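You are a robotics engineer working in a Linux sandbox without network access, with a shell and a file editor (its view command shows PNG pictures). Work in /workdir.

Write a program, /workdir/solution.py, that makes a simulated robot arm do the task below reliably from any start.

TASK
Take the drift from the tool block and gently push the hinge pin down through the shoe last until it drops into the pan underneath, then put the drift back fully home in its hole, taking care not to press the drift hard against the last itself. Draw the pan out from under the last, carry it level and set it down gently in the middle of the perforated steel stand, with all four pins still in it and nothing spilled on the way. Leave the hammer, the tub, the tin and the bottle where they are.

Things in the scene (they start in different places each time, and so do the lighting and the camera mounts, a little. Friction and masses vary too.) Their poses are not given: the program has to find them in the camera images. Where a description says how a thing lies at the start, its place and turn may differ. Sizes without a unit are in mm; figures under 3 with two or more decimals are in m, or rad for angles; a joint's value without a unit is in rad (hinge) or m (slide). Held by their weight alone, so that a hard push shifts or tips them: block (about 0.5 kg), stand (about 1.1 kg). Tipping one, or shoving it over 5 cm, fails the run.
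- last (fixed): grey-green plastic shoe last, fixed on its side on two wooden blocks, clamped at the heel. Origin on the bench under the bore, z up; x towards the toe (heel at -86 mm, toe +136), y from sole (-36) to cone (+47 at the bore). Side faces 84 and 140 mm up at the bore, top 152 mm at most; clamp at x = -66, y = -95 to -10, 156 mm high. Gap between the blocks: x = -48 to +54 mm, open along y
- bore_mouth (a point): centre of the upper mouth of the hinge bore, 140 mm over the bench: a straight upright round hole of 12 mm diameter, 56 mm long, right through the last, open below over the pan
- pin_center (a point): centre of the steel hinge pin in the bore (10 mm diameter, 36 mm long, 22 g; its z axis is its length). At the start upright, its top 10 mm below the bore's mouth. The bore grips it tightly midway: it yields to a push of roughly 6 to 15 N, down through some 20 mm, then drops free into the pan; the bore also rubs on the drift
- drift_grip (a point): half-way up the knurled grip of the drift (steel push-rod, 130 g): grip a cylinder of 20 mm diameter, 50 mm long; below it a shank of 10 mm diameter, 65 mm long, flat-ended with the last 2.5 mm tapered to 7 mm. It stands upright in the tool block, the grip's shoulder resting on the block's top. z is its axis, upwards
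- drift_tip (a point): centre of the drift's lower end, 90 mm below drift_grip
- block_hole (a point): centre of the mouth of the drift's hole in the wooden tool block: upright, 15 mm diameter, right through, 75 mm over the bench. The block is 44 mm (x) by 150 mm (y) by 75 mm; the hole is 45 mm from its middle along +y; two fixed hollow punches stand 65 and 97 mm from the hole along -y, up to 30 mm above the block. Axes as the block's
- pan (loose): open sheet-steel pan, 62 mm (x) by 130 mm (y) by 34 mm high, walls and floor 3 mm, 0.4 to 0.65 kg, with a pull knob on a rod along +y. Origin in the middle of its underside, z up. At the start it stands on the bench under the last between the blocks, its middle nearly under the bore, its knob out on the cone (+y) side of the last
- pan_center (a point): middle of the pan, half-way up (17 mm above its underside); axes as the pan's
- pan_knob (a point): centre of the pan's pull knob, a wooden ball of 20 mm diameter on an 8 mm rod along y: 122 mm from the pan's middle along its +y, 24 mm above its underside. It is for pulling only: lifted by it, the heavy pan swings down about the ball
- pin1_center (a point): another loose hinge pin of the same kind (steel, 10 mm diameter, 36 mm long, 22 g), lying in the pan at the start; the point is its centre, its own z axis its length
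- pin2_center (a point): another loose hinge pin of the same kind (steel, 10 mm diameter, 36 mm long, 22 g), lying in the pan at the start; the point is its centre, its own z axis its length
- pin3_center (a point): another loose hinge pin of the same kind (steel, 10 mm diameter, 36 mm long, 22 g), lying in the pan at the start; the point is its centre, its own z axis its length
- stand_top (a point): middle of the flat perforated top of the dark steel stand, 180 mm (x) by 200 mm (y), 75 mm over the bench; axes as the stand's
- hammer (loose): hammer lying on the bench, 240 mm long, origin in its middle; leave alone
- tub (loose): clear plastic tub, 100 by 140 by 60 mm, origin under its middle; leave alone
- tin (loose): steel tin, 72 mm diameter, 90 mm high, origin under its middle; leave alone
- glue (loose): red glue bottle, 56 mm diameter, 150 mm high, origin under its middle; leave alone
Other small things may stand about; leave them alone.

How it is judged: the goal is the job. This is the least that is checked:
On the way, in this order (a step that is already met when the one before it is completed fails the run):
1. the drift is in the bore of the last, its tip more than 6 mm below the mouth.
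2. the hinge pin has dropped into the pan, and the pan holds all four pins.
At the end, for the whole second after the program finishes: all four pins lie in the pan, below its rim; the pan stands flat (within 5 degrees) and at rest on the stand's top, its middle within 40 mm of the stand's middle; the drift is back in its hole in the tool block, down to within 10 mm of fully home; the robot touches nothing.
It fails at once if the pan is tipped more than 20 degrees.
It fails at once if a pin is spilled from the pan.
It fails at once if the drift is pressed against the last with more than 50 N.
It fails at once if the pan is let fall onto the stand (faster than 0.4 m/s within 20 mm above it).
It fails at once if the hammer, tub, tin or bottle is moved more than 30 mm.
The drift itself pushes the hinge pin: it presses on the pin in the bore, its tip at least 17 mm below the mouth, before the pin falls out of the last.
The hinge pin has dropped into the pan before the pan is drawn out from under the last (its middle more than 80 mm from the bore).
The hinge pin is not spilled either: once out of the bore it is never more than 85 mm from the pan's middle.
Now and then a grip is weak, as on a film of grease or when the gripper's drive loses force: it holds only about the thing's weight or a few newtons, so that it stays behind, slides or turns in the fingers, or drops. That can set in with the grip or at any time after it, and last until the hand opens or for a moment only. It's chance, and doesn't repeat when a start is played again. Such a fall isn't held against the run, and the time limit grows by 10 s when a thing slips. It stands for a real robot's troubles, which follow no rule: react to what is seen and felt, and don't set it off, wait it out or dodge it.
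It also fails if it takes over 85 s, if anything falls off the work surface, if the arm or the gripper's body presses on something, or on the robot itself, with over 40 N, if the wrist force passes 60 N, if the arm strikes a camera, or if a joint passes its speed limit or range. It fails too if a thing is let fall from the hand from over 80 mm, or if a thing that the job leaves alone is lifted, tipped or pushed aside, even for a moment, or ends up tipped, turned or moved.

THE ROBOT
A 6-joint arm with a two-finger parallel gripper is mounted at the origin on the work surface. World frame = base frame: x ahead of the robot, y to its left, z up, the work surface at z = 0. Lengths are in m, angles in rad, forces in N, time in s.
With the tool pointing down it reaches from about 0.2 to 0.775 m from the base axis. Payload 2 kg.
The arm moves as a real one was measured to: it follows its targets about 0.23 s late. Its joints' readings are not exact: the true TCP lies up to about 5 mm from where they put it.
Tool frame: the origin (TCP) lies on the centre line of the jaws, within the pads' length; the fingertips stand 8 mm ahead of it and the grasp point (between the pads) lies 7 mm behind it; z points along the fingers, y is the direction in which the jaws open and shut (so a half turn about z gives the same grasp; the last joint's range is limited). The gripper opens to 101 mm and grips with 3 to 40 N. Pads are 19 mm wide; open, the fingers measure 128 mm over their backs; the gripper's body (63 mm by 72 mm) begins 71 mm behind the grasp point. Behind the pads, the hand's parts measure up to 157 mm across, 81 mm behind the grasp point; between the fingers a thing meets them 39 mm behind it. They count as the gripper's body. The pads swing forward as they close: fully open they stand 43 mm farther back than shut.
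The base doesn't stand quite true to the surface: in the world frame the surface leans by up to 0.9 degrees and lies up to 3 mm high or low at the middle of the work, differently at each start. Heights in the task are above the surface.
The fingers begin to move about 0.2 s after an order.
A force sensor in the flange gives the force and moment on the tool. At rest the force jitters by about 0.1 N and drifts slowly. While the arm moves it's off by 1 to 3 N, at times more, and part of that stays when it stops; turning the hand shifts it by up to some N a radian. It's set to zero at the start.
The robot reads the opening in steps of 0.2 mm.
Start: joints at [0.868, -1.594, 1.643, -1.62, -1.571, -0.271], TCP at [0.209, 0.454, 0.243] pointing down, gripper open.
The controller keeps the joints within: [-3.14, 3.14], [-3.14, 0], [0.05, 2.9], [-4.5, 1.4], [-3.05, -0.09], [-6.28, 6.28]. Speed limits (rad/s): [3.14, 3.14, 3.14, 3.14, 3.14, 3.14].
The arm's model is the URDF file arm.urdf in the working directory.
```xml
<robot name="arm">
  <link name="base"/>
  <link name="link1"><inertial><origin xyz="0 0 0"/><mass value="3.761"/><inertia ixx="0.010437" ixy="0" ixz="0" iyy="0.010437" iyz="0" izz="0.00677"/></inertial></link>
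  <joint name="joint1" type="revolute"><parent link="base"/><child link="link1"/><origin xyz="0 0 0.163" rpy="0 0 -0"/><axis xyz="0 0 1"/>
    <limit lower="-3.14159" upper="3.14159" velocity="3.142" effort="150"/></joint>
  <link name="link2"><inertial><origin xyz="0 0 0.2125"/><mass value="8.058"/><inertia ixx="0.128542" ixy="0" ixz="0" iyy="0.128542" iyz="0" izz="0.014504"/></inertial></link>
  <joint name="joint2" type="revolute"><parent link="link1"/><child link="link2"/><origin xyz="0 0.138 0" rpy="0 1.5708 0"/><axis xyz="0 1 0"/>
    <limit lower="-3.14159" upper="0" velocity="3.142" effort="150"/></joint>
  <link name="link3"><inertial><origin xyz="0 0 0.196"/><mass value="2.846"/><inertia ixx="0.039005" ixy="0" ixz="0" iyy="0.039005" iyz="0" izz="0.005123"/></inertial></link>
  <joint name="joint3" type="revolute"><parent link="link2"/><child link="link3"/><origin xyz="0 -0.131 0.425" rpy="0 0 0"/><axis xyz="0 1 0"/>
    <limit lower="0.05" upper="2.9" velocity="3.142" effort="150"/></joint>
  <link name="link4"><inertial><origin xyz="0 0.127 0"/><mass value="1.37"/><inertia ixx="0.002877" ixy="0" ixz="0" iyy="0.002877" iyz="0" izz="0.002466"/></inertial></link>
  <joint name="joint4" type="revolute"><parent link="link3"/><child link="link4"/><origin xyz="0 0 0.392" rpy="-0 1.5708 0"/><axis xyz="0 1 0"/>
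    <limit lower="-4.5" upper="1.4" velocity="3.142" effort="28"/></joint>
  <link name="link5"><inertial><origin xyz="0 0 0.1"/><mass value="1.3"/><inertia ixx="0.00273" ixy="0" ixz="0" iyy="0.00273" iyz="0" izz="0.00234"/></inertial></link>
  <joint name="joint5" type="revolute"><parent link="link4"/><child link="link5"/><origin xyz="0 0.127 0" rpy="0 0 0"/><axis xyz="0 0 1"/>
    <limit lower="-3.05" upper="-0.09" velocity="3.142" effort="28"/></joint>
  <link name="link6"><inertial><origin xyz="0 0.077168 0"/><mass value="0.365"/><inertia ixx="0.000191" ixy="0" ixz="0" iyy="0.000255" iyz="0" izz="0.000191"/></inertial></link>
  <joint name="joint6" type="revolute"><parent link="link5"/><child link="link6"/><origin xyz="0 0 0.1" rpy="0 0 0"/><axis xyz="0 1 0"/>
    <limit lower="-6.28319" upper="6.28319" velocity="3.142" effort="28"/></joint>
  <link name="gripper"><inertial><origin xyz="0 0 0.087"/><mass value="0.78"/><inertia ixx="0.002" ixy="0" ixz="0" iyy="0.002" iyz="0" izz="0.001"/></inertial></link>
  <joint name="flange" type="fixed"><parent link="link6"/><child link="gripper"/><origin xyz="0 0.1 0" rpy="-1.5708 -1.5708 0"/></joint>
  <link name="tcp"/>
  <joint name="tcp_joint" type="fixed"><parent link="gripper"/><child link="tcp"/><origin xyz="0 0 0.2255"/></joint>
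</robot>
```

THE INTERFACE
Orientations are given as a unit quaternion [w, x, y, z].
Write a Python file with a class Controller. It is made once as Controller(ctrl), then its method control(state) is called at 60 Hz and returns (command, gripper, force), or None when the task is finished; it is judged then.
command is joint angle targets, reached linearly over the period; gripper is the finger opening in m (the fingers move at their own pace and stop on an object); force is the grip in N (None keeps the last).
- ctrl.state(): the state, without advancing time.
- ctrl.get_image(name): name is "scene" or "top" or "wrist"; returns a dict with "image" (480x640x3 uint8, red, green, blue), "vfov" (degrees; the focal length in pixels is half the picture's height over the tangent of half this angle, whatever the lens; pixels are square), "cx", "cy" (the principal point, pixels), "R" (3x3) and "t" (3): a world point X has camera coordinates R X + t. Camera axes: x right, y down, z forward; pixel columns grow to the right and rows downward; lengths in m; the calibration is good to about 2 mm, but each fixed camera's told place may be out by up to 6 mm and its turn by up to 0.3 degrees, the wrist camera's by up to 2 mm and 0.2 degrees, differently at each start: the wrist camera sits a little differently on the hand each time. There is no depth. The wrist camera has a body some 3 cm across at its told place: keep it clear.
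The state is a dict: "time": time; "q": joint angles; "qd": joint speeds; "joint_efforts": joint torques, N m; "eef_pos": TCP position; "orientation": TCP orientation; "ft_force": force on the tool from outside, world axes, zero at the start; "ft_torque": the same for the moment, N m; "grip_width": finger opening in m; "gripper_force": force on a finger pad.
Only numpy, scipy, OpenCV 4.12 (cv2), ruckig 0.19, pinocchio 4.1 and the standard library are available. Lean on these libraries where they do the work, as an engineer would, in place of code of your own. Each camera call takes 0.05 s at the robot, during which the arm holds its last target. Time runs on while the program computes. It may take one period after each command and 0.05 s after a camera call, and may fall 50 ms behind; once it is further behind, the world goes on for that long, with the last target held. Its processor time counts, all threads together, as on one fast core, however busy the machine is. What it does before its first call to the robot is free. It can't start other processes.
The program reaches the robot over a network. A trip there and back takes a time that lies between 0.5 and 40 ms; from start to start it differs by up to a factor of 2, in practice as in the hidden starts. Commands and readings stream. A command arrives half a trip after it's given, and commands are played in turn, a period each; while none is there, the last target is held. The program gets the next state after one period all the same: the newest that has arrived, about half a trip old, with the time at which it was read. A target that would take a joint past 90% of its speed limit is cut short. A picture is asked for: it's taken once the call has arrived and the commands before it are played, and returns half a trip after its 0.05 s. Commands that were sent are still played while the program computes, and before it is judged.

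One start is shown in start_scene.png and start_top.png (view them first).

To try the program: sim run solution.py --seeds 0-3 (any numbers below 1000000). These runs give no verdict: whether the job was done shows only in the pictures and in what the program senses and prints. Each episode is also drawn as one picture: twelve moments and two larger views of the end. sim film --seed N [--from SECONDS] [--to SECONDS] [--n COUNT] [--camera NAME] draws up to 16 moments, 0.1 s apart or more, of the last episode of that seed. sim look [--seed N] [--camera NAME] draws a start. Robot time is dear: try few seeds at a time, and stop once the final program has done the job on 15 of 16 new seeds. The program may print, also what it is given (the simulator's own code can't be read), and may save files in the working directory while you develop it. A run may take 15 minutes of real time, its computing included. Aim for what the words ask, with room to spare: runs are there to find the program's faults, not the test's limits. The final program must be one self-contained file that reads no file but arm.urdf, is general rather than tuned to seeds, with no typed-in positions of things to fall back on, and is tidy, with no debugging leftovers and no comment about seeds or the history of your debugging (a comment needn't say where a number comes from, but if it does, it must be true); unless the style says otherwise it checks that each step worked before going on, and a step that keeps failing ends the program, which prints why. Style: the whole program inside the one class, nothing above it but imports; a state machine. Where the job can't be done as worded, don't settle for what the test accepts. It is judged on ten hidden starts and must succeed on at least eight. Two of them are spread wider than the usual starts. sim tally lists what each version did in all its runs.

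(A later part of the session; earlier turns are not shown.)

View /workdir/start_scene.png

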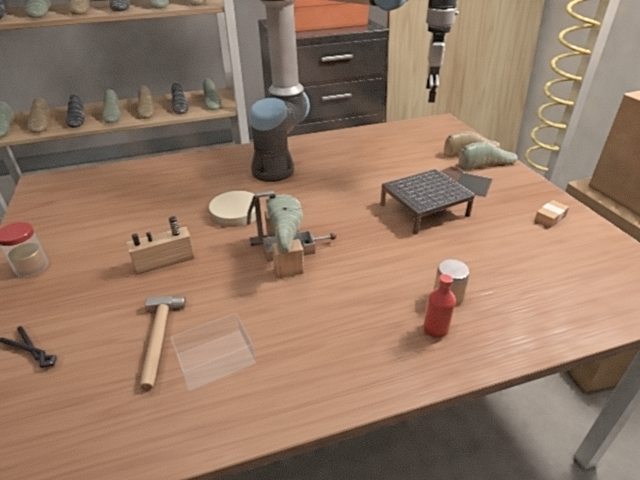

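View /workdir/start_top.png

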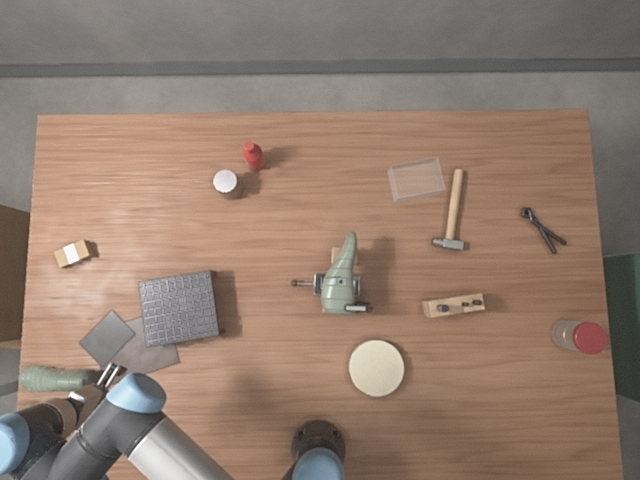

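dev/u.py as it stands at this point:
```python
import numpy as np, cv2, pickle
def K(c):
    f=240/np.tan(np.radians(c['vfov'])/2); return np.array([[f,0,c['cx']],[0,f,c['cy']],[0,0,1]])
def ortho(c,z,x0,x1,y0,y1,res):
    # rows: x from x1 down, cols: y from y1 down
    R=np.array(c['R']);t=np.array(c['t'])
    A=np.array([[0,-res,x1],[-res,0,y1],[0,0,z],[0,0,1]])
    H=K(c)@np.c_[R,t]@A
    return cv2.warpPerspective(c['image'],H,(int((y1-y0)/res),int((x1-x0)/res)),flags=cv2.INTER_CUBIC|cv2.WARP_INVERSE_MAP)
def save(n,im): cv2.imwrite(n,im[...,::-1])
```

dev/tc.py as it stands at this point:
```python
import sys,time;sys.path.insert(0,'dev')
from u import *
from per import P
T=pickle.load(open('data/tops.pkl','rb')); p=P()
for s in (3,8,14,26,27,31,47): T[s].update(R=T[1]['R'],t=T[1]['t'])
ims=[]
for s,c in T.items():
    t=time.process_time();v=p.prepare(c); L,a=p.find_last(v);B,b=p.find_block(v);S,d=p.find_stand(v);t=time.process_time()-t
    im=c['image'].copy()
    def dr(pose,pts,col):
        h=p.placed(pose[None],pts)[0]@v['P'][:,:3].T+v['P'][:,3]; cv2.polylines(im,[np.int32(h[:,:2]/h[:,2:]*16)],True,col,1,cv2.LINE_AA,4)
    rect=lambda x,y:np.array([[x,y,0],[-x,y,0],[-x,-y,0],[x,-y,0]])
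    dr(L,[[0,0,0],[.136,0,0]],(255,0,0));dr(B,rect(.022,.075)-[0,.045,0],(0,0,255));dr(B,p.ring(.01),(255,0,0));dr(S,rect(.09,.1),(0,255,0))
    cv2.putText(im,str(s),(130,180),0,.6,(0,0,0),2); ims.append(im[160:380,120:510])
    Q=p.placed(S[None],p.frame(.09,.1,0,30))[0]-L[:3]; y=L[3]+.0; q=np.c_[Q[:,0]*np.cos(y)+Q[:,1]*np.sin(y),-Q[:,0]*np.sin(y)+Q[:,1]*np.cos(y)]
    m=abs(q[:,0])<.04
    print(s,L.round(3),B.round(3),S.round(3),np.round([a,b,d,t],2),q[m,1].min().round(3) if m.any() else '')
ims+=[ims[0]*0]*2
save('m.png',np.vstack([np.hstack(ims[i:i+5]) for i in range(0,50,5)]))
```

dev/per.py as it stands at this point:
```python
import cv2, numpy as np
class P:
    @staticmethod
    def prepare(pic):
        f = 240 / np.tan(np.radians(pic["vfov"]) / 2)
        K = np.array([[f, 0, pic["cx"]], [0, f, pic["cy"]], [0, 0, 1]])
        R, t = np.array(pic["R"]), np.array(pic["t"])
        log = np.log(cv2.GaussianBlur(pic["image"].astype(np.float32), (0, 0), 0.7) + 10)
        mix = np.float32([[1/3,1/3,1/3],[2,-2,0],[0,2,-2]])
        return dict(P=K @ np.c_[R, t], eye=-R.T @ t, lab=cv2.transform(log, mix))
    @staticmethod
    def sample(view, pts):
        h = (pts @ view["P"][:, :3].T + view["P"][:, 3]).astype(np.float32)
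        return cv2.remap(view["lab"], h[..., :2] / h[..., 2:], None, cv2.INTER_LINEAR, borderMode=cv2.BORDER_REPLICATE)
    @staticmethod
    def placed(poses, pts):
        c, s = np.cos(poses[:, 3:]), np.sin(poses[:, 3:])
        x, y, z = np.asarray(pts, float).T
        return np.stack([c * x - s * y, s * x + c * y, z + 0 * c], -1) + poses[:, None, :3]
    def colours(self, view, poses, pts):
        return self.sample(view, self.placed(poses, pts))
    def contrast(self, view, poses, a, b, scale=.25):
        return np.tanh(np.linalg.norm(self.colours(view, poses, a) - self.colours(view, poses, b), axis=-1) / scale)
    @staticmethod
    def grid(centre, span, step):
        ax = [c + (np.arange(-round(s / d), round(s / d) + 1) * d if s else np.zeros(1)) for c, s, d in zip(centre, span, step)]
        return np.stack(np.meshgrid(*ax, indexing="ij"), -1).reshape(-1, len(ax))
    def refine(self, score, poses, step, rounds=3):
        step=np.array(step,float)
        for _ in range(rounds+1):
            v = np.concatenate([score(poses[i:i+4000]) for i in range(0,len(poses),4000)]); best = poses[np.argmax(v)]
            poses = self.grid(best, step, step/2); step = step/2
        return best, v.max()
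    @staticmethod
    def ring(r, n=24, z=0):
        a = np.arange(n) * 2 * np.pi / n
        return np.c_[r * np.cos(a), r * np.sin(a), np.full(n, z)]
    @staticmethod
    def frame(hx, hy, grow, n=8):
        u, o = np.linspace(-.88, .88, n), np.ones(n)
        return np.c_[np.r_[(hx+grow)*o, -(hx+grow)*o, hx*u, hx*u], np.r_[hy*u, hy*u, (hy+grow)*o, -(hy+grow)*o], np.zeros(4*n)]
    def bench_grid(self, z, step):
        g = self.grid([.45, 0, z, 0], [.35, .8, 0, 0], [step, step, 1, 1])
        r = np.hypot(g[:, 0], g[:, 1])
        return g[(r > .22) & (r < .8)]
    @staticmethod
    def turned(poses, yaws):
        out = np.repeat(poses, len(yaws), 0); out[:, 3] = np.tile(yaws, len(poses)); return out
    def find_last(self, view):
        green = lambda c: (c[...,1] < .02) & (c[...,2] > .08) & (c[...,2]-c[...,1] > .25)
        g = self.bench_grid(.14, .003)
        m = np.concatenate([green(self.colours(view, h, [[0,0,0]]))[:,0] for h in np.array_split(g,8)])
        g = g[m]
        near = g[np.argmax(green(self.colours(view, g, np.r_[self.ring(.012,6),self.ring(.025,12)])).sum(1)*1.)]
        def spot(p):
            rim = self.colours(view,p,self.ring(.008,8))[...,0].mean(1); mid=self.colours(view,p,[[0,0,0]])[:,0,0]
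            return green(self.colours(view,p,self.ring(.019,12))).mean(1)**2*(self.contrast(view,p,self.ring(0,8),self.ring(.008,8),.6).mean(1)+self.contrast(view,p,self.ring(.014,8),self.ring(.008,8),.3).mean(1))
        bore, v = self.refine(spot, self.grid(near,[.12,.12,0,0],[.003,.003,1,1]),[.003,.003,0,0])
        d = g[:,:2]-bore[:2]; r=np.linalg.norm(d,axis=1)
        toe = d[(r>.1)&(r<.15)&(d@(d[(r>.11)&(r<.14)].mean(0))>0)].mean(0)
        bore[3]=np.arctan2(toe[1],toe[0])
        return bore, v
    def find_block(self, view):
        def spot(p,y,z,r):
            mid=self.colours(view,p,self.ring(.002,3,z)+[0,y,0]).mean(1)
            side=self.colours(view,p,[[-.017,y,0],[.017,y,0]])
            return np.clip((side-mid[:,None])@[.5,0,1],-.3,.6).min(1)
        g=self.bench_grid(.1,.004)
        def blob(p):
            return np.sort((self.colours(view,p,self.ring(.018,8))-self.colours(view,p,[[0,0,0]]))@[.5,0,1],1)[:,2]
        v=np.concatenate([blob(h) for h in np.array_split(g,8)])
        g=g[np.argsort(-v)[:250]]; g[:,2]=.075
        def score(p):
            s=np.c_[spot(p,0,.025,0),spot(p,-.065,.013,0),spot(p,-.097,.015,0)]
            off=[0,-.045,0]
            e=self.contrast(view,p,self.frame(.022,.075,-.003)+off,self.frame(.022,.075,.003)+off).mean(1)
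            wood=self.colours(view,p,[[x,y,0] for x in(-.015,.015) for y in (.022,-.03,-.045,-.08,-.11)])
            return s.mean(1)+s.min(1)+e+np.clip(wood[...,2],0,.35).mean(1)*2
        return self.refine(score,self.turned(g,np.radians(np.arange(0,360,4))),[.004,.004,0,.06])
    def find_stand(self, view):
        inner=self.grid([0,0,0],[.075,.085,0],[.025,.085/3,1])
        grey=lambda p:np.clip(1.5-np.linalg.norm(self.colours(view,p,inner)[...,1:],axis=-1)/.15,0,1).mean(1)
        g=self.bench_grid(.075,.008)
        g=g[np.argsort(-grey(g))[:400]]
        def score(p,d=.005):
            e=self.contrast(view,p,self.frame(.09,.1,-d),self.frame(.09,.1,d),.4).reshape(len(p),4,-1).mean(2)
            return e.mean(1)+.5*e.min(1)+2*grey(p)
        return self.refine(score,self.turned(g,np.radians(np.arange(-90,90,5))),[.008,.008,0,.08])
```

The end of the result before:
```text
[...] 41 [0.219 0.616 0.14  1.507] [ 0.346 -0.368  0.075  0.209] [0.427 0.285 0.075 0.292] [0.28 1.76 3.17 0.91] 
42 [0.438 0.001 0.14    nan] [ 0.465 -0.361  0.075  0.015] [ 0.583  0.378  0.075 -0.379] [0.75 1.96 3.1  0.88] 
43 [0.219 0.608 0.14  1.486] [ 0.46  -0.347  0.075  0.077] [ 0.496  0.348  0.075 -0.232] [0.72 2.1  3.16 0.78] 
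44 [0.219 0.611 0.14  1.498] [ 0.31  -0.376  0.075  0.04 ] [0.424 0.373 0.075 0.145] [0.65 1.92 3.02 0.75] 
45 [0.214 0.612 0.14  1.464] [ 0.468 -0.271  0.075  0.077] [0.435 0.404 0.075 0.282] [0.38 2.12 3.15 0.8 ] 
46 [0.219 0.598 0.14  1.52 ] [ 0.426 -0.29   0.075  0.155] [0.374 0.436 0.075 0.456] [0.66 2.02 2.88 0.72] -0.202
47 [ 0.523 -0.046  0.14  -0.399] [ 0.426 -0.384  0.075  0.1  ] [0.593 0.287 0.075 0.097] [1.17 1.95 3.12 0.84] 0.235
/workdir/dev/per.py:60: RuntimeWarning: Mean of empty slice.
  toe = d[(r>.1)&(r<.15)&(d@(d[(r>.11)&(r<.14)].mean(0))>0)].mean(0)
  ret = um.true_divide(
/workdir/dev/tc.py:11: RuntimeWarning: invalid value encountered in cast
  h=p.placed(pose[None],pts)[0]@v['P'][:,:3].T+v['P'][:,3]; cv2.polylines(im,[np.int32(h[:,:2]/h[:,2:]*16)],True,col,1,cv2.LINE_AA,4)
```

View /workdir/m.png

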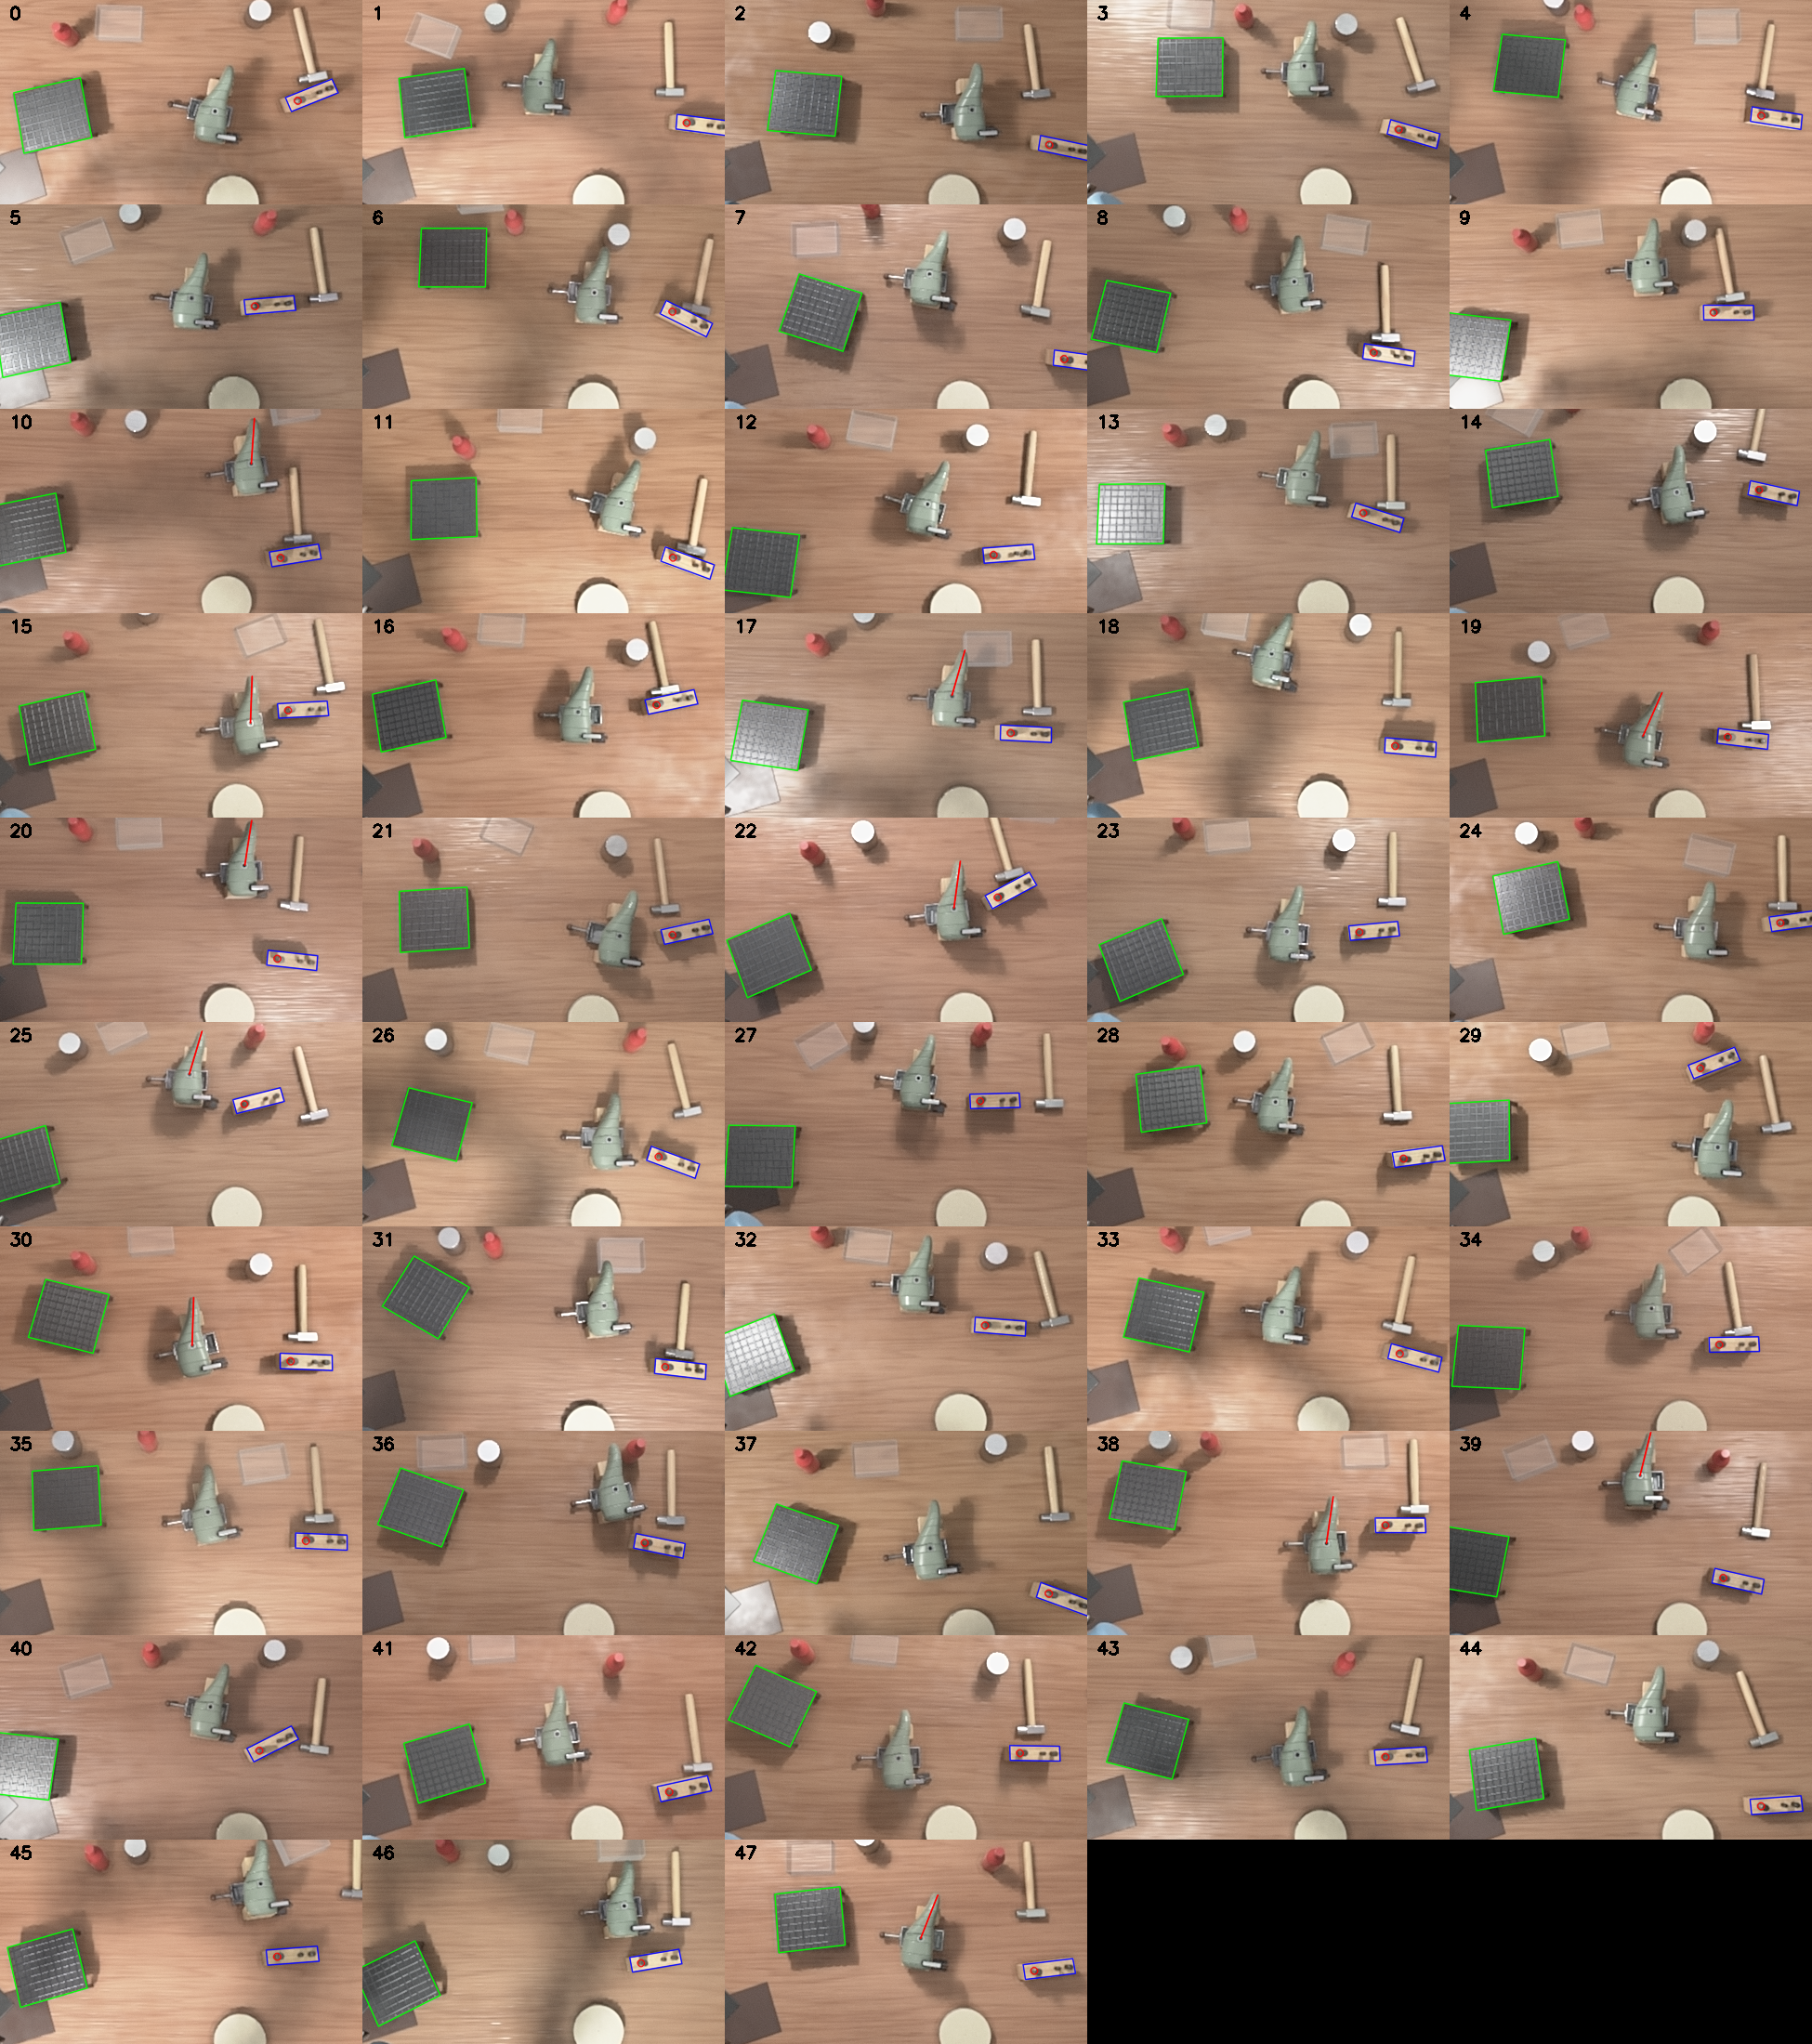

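```bash
cd /workdir; cat >> dev/u.py <<'E'
def local(c,pose,half,res,grid=.02):
    x,y,z,a=pose; n=int(2*half/res); cs,sn=np.cos(a),np.sin(a)
    T=np.array([[cs,-sn,x],[sn,cs,y],[0,0,z],[0,0,1]])@np.array([[res,0,-half],[0,-res,half],[0,0,1]])
    im=cv2.warpPerspective(c['image'],K(c)@np.c_[c['R'],c['t']]@T,(n,n),flags=cv2.INTER_CUBIC|cv2.WARP_INVERSE_MAP)
    if grid:
        for i in range(-int(half/grid),int(half/grid)+1):
            for j in range(-int(half/grid),int(half/grid)+1):
                cv2.circle(im,(int((half+i*grid)/res),int((half+j*grid)/res)),2,(0,0,255) if i*j else (255,0,0),-1)
    return im
E
python3 -c "
import sys;sys.path.insert(0,'dev')
from u import *
pics,log=pickle.load(open('data/p1.pkl','rb'))
P={c['tag']:c for c in pics}
a=np.radians(-12.2)
save('m.png',np.vstack([np.hstack([local(P['top'],[.486,-.109,.112,a],.16,.0004),local(P['bore'],[.486,-.109,.112,a],.16,.0004)]),np.hstack([local(P['knob'],[.486,-.109,.084,a],.16,.0004),local(P['knob'],[.486,-.109,.034,a],.16,.0004)])]))
"
```

View /workdir/m.png

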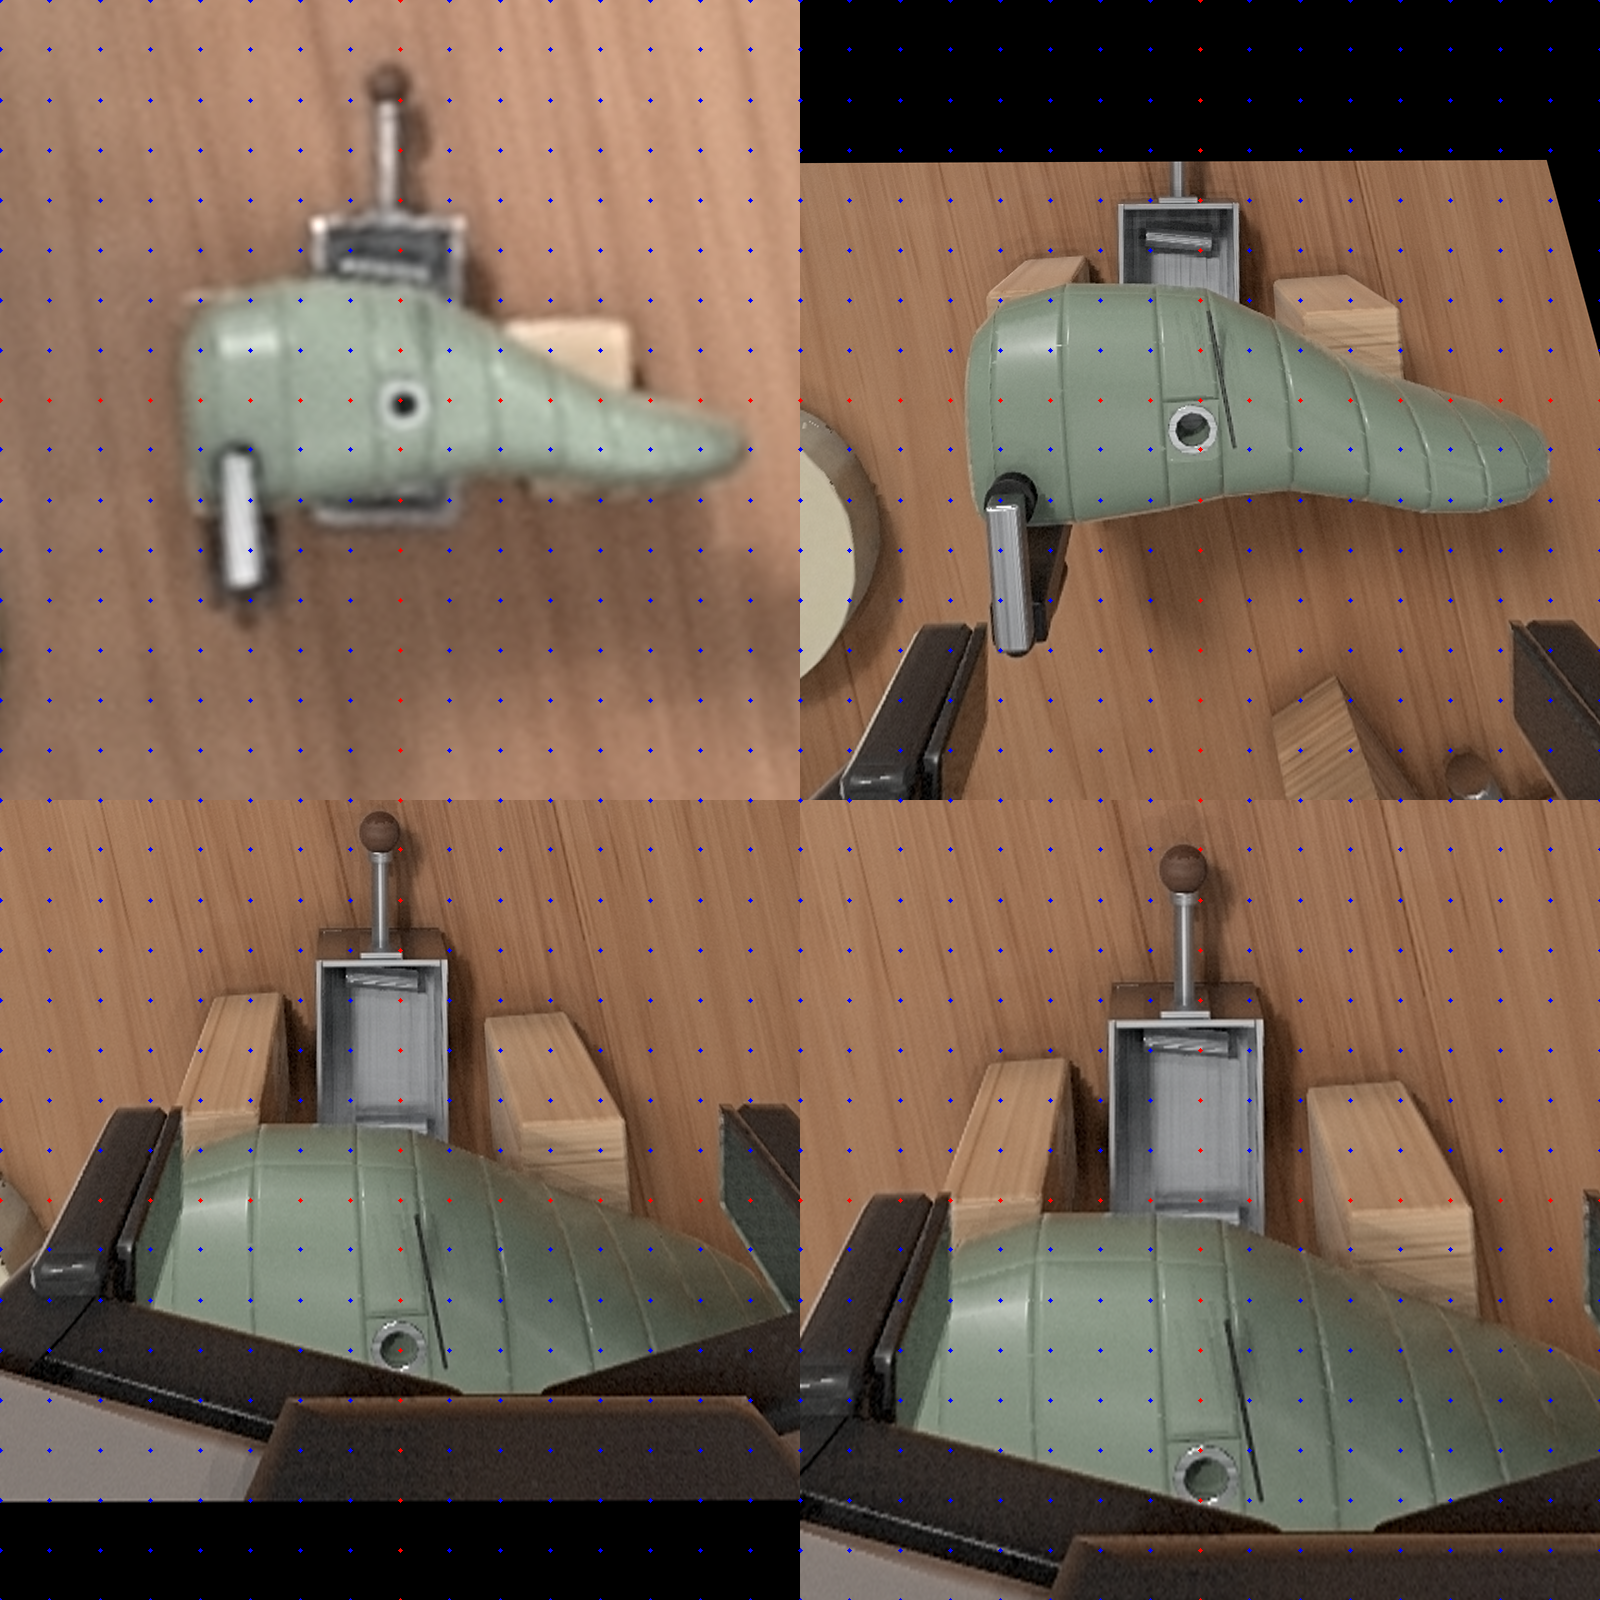

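```bash
cd /workdir; python3 - <<'E'
s=open('dev/per.py').read()
a=s.index('    def find_last');b=s.index('    def find_block')
s=s[:a]+'''    LAST = np.array([(-86, -20), (-86, 0), (-85, 25), (-72, 42), (-50, 48), (-25, 47), (0, 46), (20, 39), (40, 28),
                     (60, 16), (80, 7), (100, 1), (120, -5), (136, -15), (120, -28), (100, -33), (80, -33), (60, -30),
                     (40, -28), (20, -30), (0, -33), (-25, -37), (-45, -40)]) / 1000
    def find_last(self, view):
        def green(p, pts):
            c = self.colours(view, p, pts)
            return np.clip((0.12 - c[..., 1]) / 0.15, 0, 1) * np.clip((c[..., 2] - c[..., 1]) / 0.2, 0, 1)
        along = np.roll(self.LAST, -1, 0) - np.roll(self.LAST, 1, 0)
        out = np.c_[-along[:, 1], along[:, 0], 0 * along[:, 0]] / np.linalg.norm(along, axis=1)[:, None]
        rim = np.c_[self.LAST, np.full(len(out), -.028)]
        g = self.bench_grid(.14, .008)
        g = g[np.argsort(-green(g, self.ring(.022, 6)).mean(1))[:200]]
        def score(p):
            return green(p, rim - .007 * out).mean(1) - green(p, rim + .007 * out).mean(1)
        return self.refine(score, self.turned(g, np.radians(np.arange(0, 360, 6))), [.008, .008, 0, .1])
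'''+s[b:]
open('dev/per.py','w').write(s)
E
python3 dev/tc.py | awk '{print}' | sed 's/\] \[.*\] \[\([^]]*\)\]/] \1/'
```

View /workdir/m.png

```text
0 [ 0.487 -0.109  0.14   6.061] 0.97 2.15 3.1  1.05 0.385
1 [5.710e-01 1.000e-03 1.400e-01 6.166e+00] 0.96 2.11 3.16 1.28 0.224
2 [ 0.493 -0.199  0.14  -0.012] 0.98 2.06 3.13 1.08 0.388
3 [ 0.62  -0.112  0.14   6.203] 0.99 2.05 3.09 0.86 0.244
4 [ 0.564 -0.008  0.14   6.036] 1.   1.75 3.09 1.12 0.233
5 [ 0.529 -0.045  0.14   6.128] 1.   2.04 2.87 0.96 
6 [ 0.561 -0.159  0.14   6.166] 0.97 1.68 2.97 0.82 0.323
7 [ 0.611 -0.051  0.14   6.111] 0.96 2.14 3.13 0.92 
8 [ 0.589 -0.083  0.14   0.025] 0.97 2.05 3.02 0.86 0.377
9 [ 0.642 -0.059  0.14  -0.038] 0.91 2.06 2.85 0.89 
10 [ 0.637 -0.217  0.14   0.055] 0.99 2.09 2.92 0.99 
11 [ 0.536 -0.215  0.14   6.007] 0.97 1.93 3.14 0.89 0.454
12 [ 0.531 -0.08   0.14   6.036] 0.91 2.09 3.06 0.91 
13 [ 0.614 -0.106  0.14   6.124] 0.93 2.01 2.84 0.91 
14 [ 0.57  -0.14   0.14   0.042] 1.   1.93 2.98 1.17 0.356
15 [ 0.481 -0.19   0.14   0.092] 0.93 1.81 2.97 1.33 0.461
16 [ 0.534 -0.092  0.14   6.153] 0.91 2.1  3.2  0.94 0.413
17 [ 0.565 -0.12   0.14   6.153] 0.99 2.01 2.79 0.89 
18 [6.700e-01 1.000e-03 1.400e-01 6.049e+00] 0.95 2.   3.13 1.12 
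19 [ 0.46  -0.056  0.14   6.036] 0.9  1.93 3.01 0.94 0.299
20 [ 0.663 -0.201  0.14   6.216] 1.   1.73 3.02 1.07 
21 [ 0.478 -0.233  0.14   6.024] 0.99 1.94 3.03 0.84 0.443
22 [ 0.547 -0.123  0.14  -0.012] 1.   2.13 3.11 1.01 0.473
23 [ 0.466 -0.059  0.14   6.166] 1.   2.03 3.04 1.31 0.368
24 [ 0.498 -0.19   0.14  -0.075] 0.98 2.13 3.17 1.03 0.392
25 [ 0.641 -0.032  0.14   6.141] 0.96 1.97 2.96 0.97 
26 [ 0.47  -0.191  0.14   6.203] 0.97 1.85 3.12 1.05 0.419
27 [ 0.65  -0.045  0.14   6.116] 0.95 1.9  3.01 1.3  
28 [ 0.591 -0.012  0.14   6.153] 0.97 2.03 3.15 1.13 0.216
29 [ 0.452 -0.226  0.14   6.099] 0.95 2.02 3.13 1.04 0.61
30 [ 0.476 -0.041  0.14   0.117] 0.89 2.13 3.06 0.91 0.289
31 [ 0.579 -0.18   0.14  -0.012] 0.99 1.92 3.   1.01 0.418
32 [ 0.633 -0.04   0.14   6.153] 0.96 2.11 3.19 1.27 
33 [ 0.543 -0.032  0.14   6.099] 0.96 2.14 3.21 0.94 0.24
34 [ 0.558 -0.065  0.14  -0.012] 0.67 1.95 2.66 0.95 
35 [ 0.576 -0.075  0.14   0.13 ] 0.89 1.75 2.75 0.83 0.316
36 [ 0.639 -0.23   0.14   0.147] 0.98 2.01 3.15 0.99 0.457
37 [ 0.477 -0.067  0.14   0.038] 0.97 2.24 3.18 0.87 0.286
38 [ 0.469 -0.156  0.14   0.   ] 0.93 2.05 3.14 0.92 0.463
39 [ 0.678 -0.042  0.14   6.203] 0.97 1.81 3.1  0.9  
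40 [ 0.609 -0.076  0.14   6.049] 0.94 1.96 2.84 1.17 
41 [ 0.509 -0.046  0.14   0.092] 0.93 1.76 3.17 0.93 0.238
42 [ 0.439 -0.003  0.14   0.038] 0.88 1.96 3.1  0.82 
43 [ 0.462 -0.089  0.14   0.025] 0.99 2.1  3.16 0.85 0.334
44 [ 0.594 -0.062  0.14   6.178] 0.92 1.92 3.02 1.15 
45 [ 0.673 -0.217  0.14   0.062] 1.   2.12 3.15 0.85 
46 [ 0.595 -0.236  0.14  -0.025] 0.99 2.02 2.88 0.78 
47 [ 0.526 -0.047  0.14   6.061] 0.93 1.95 3.12 0.85 0.226
```

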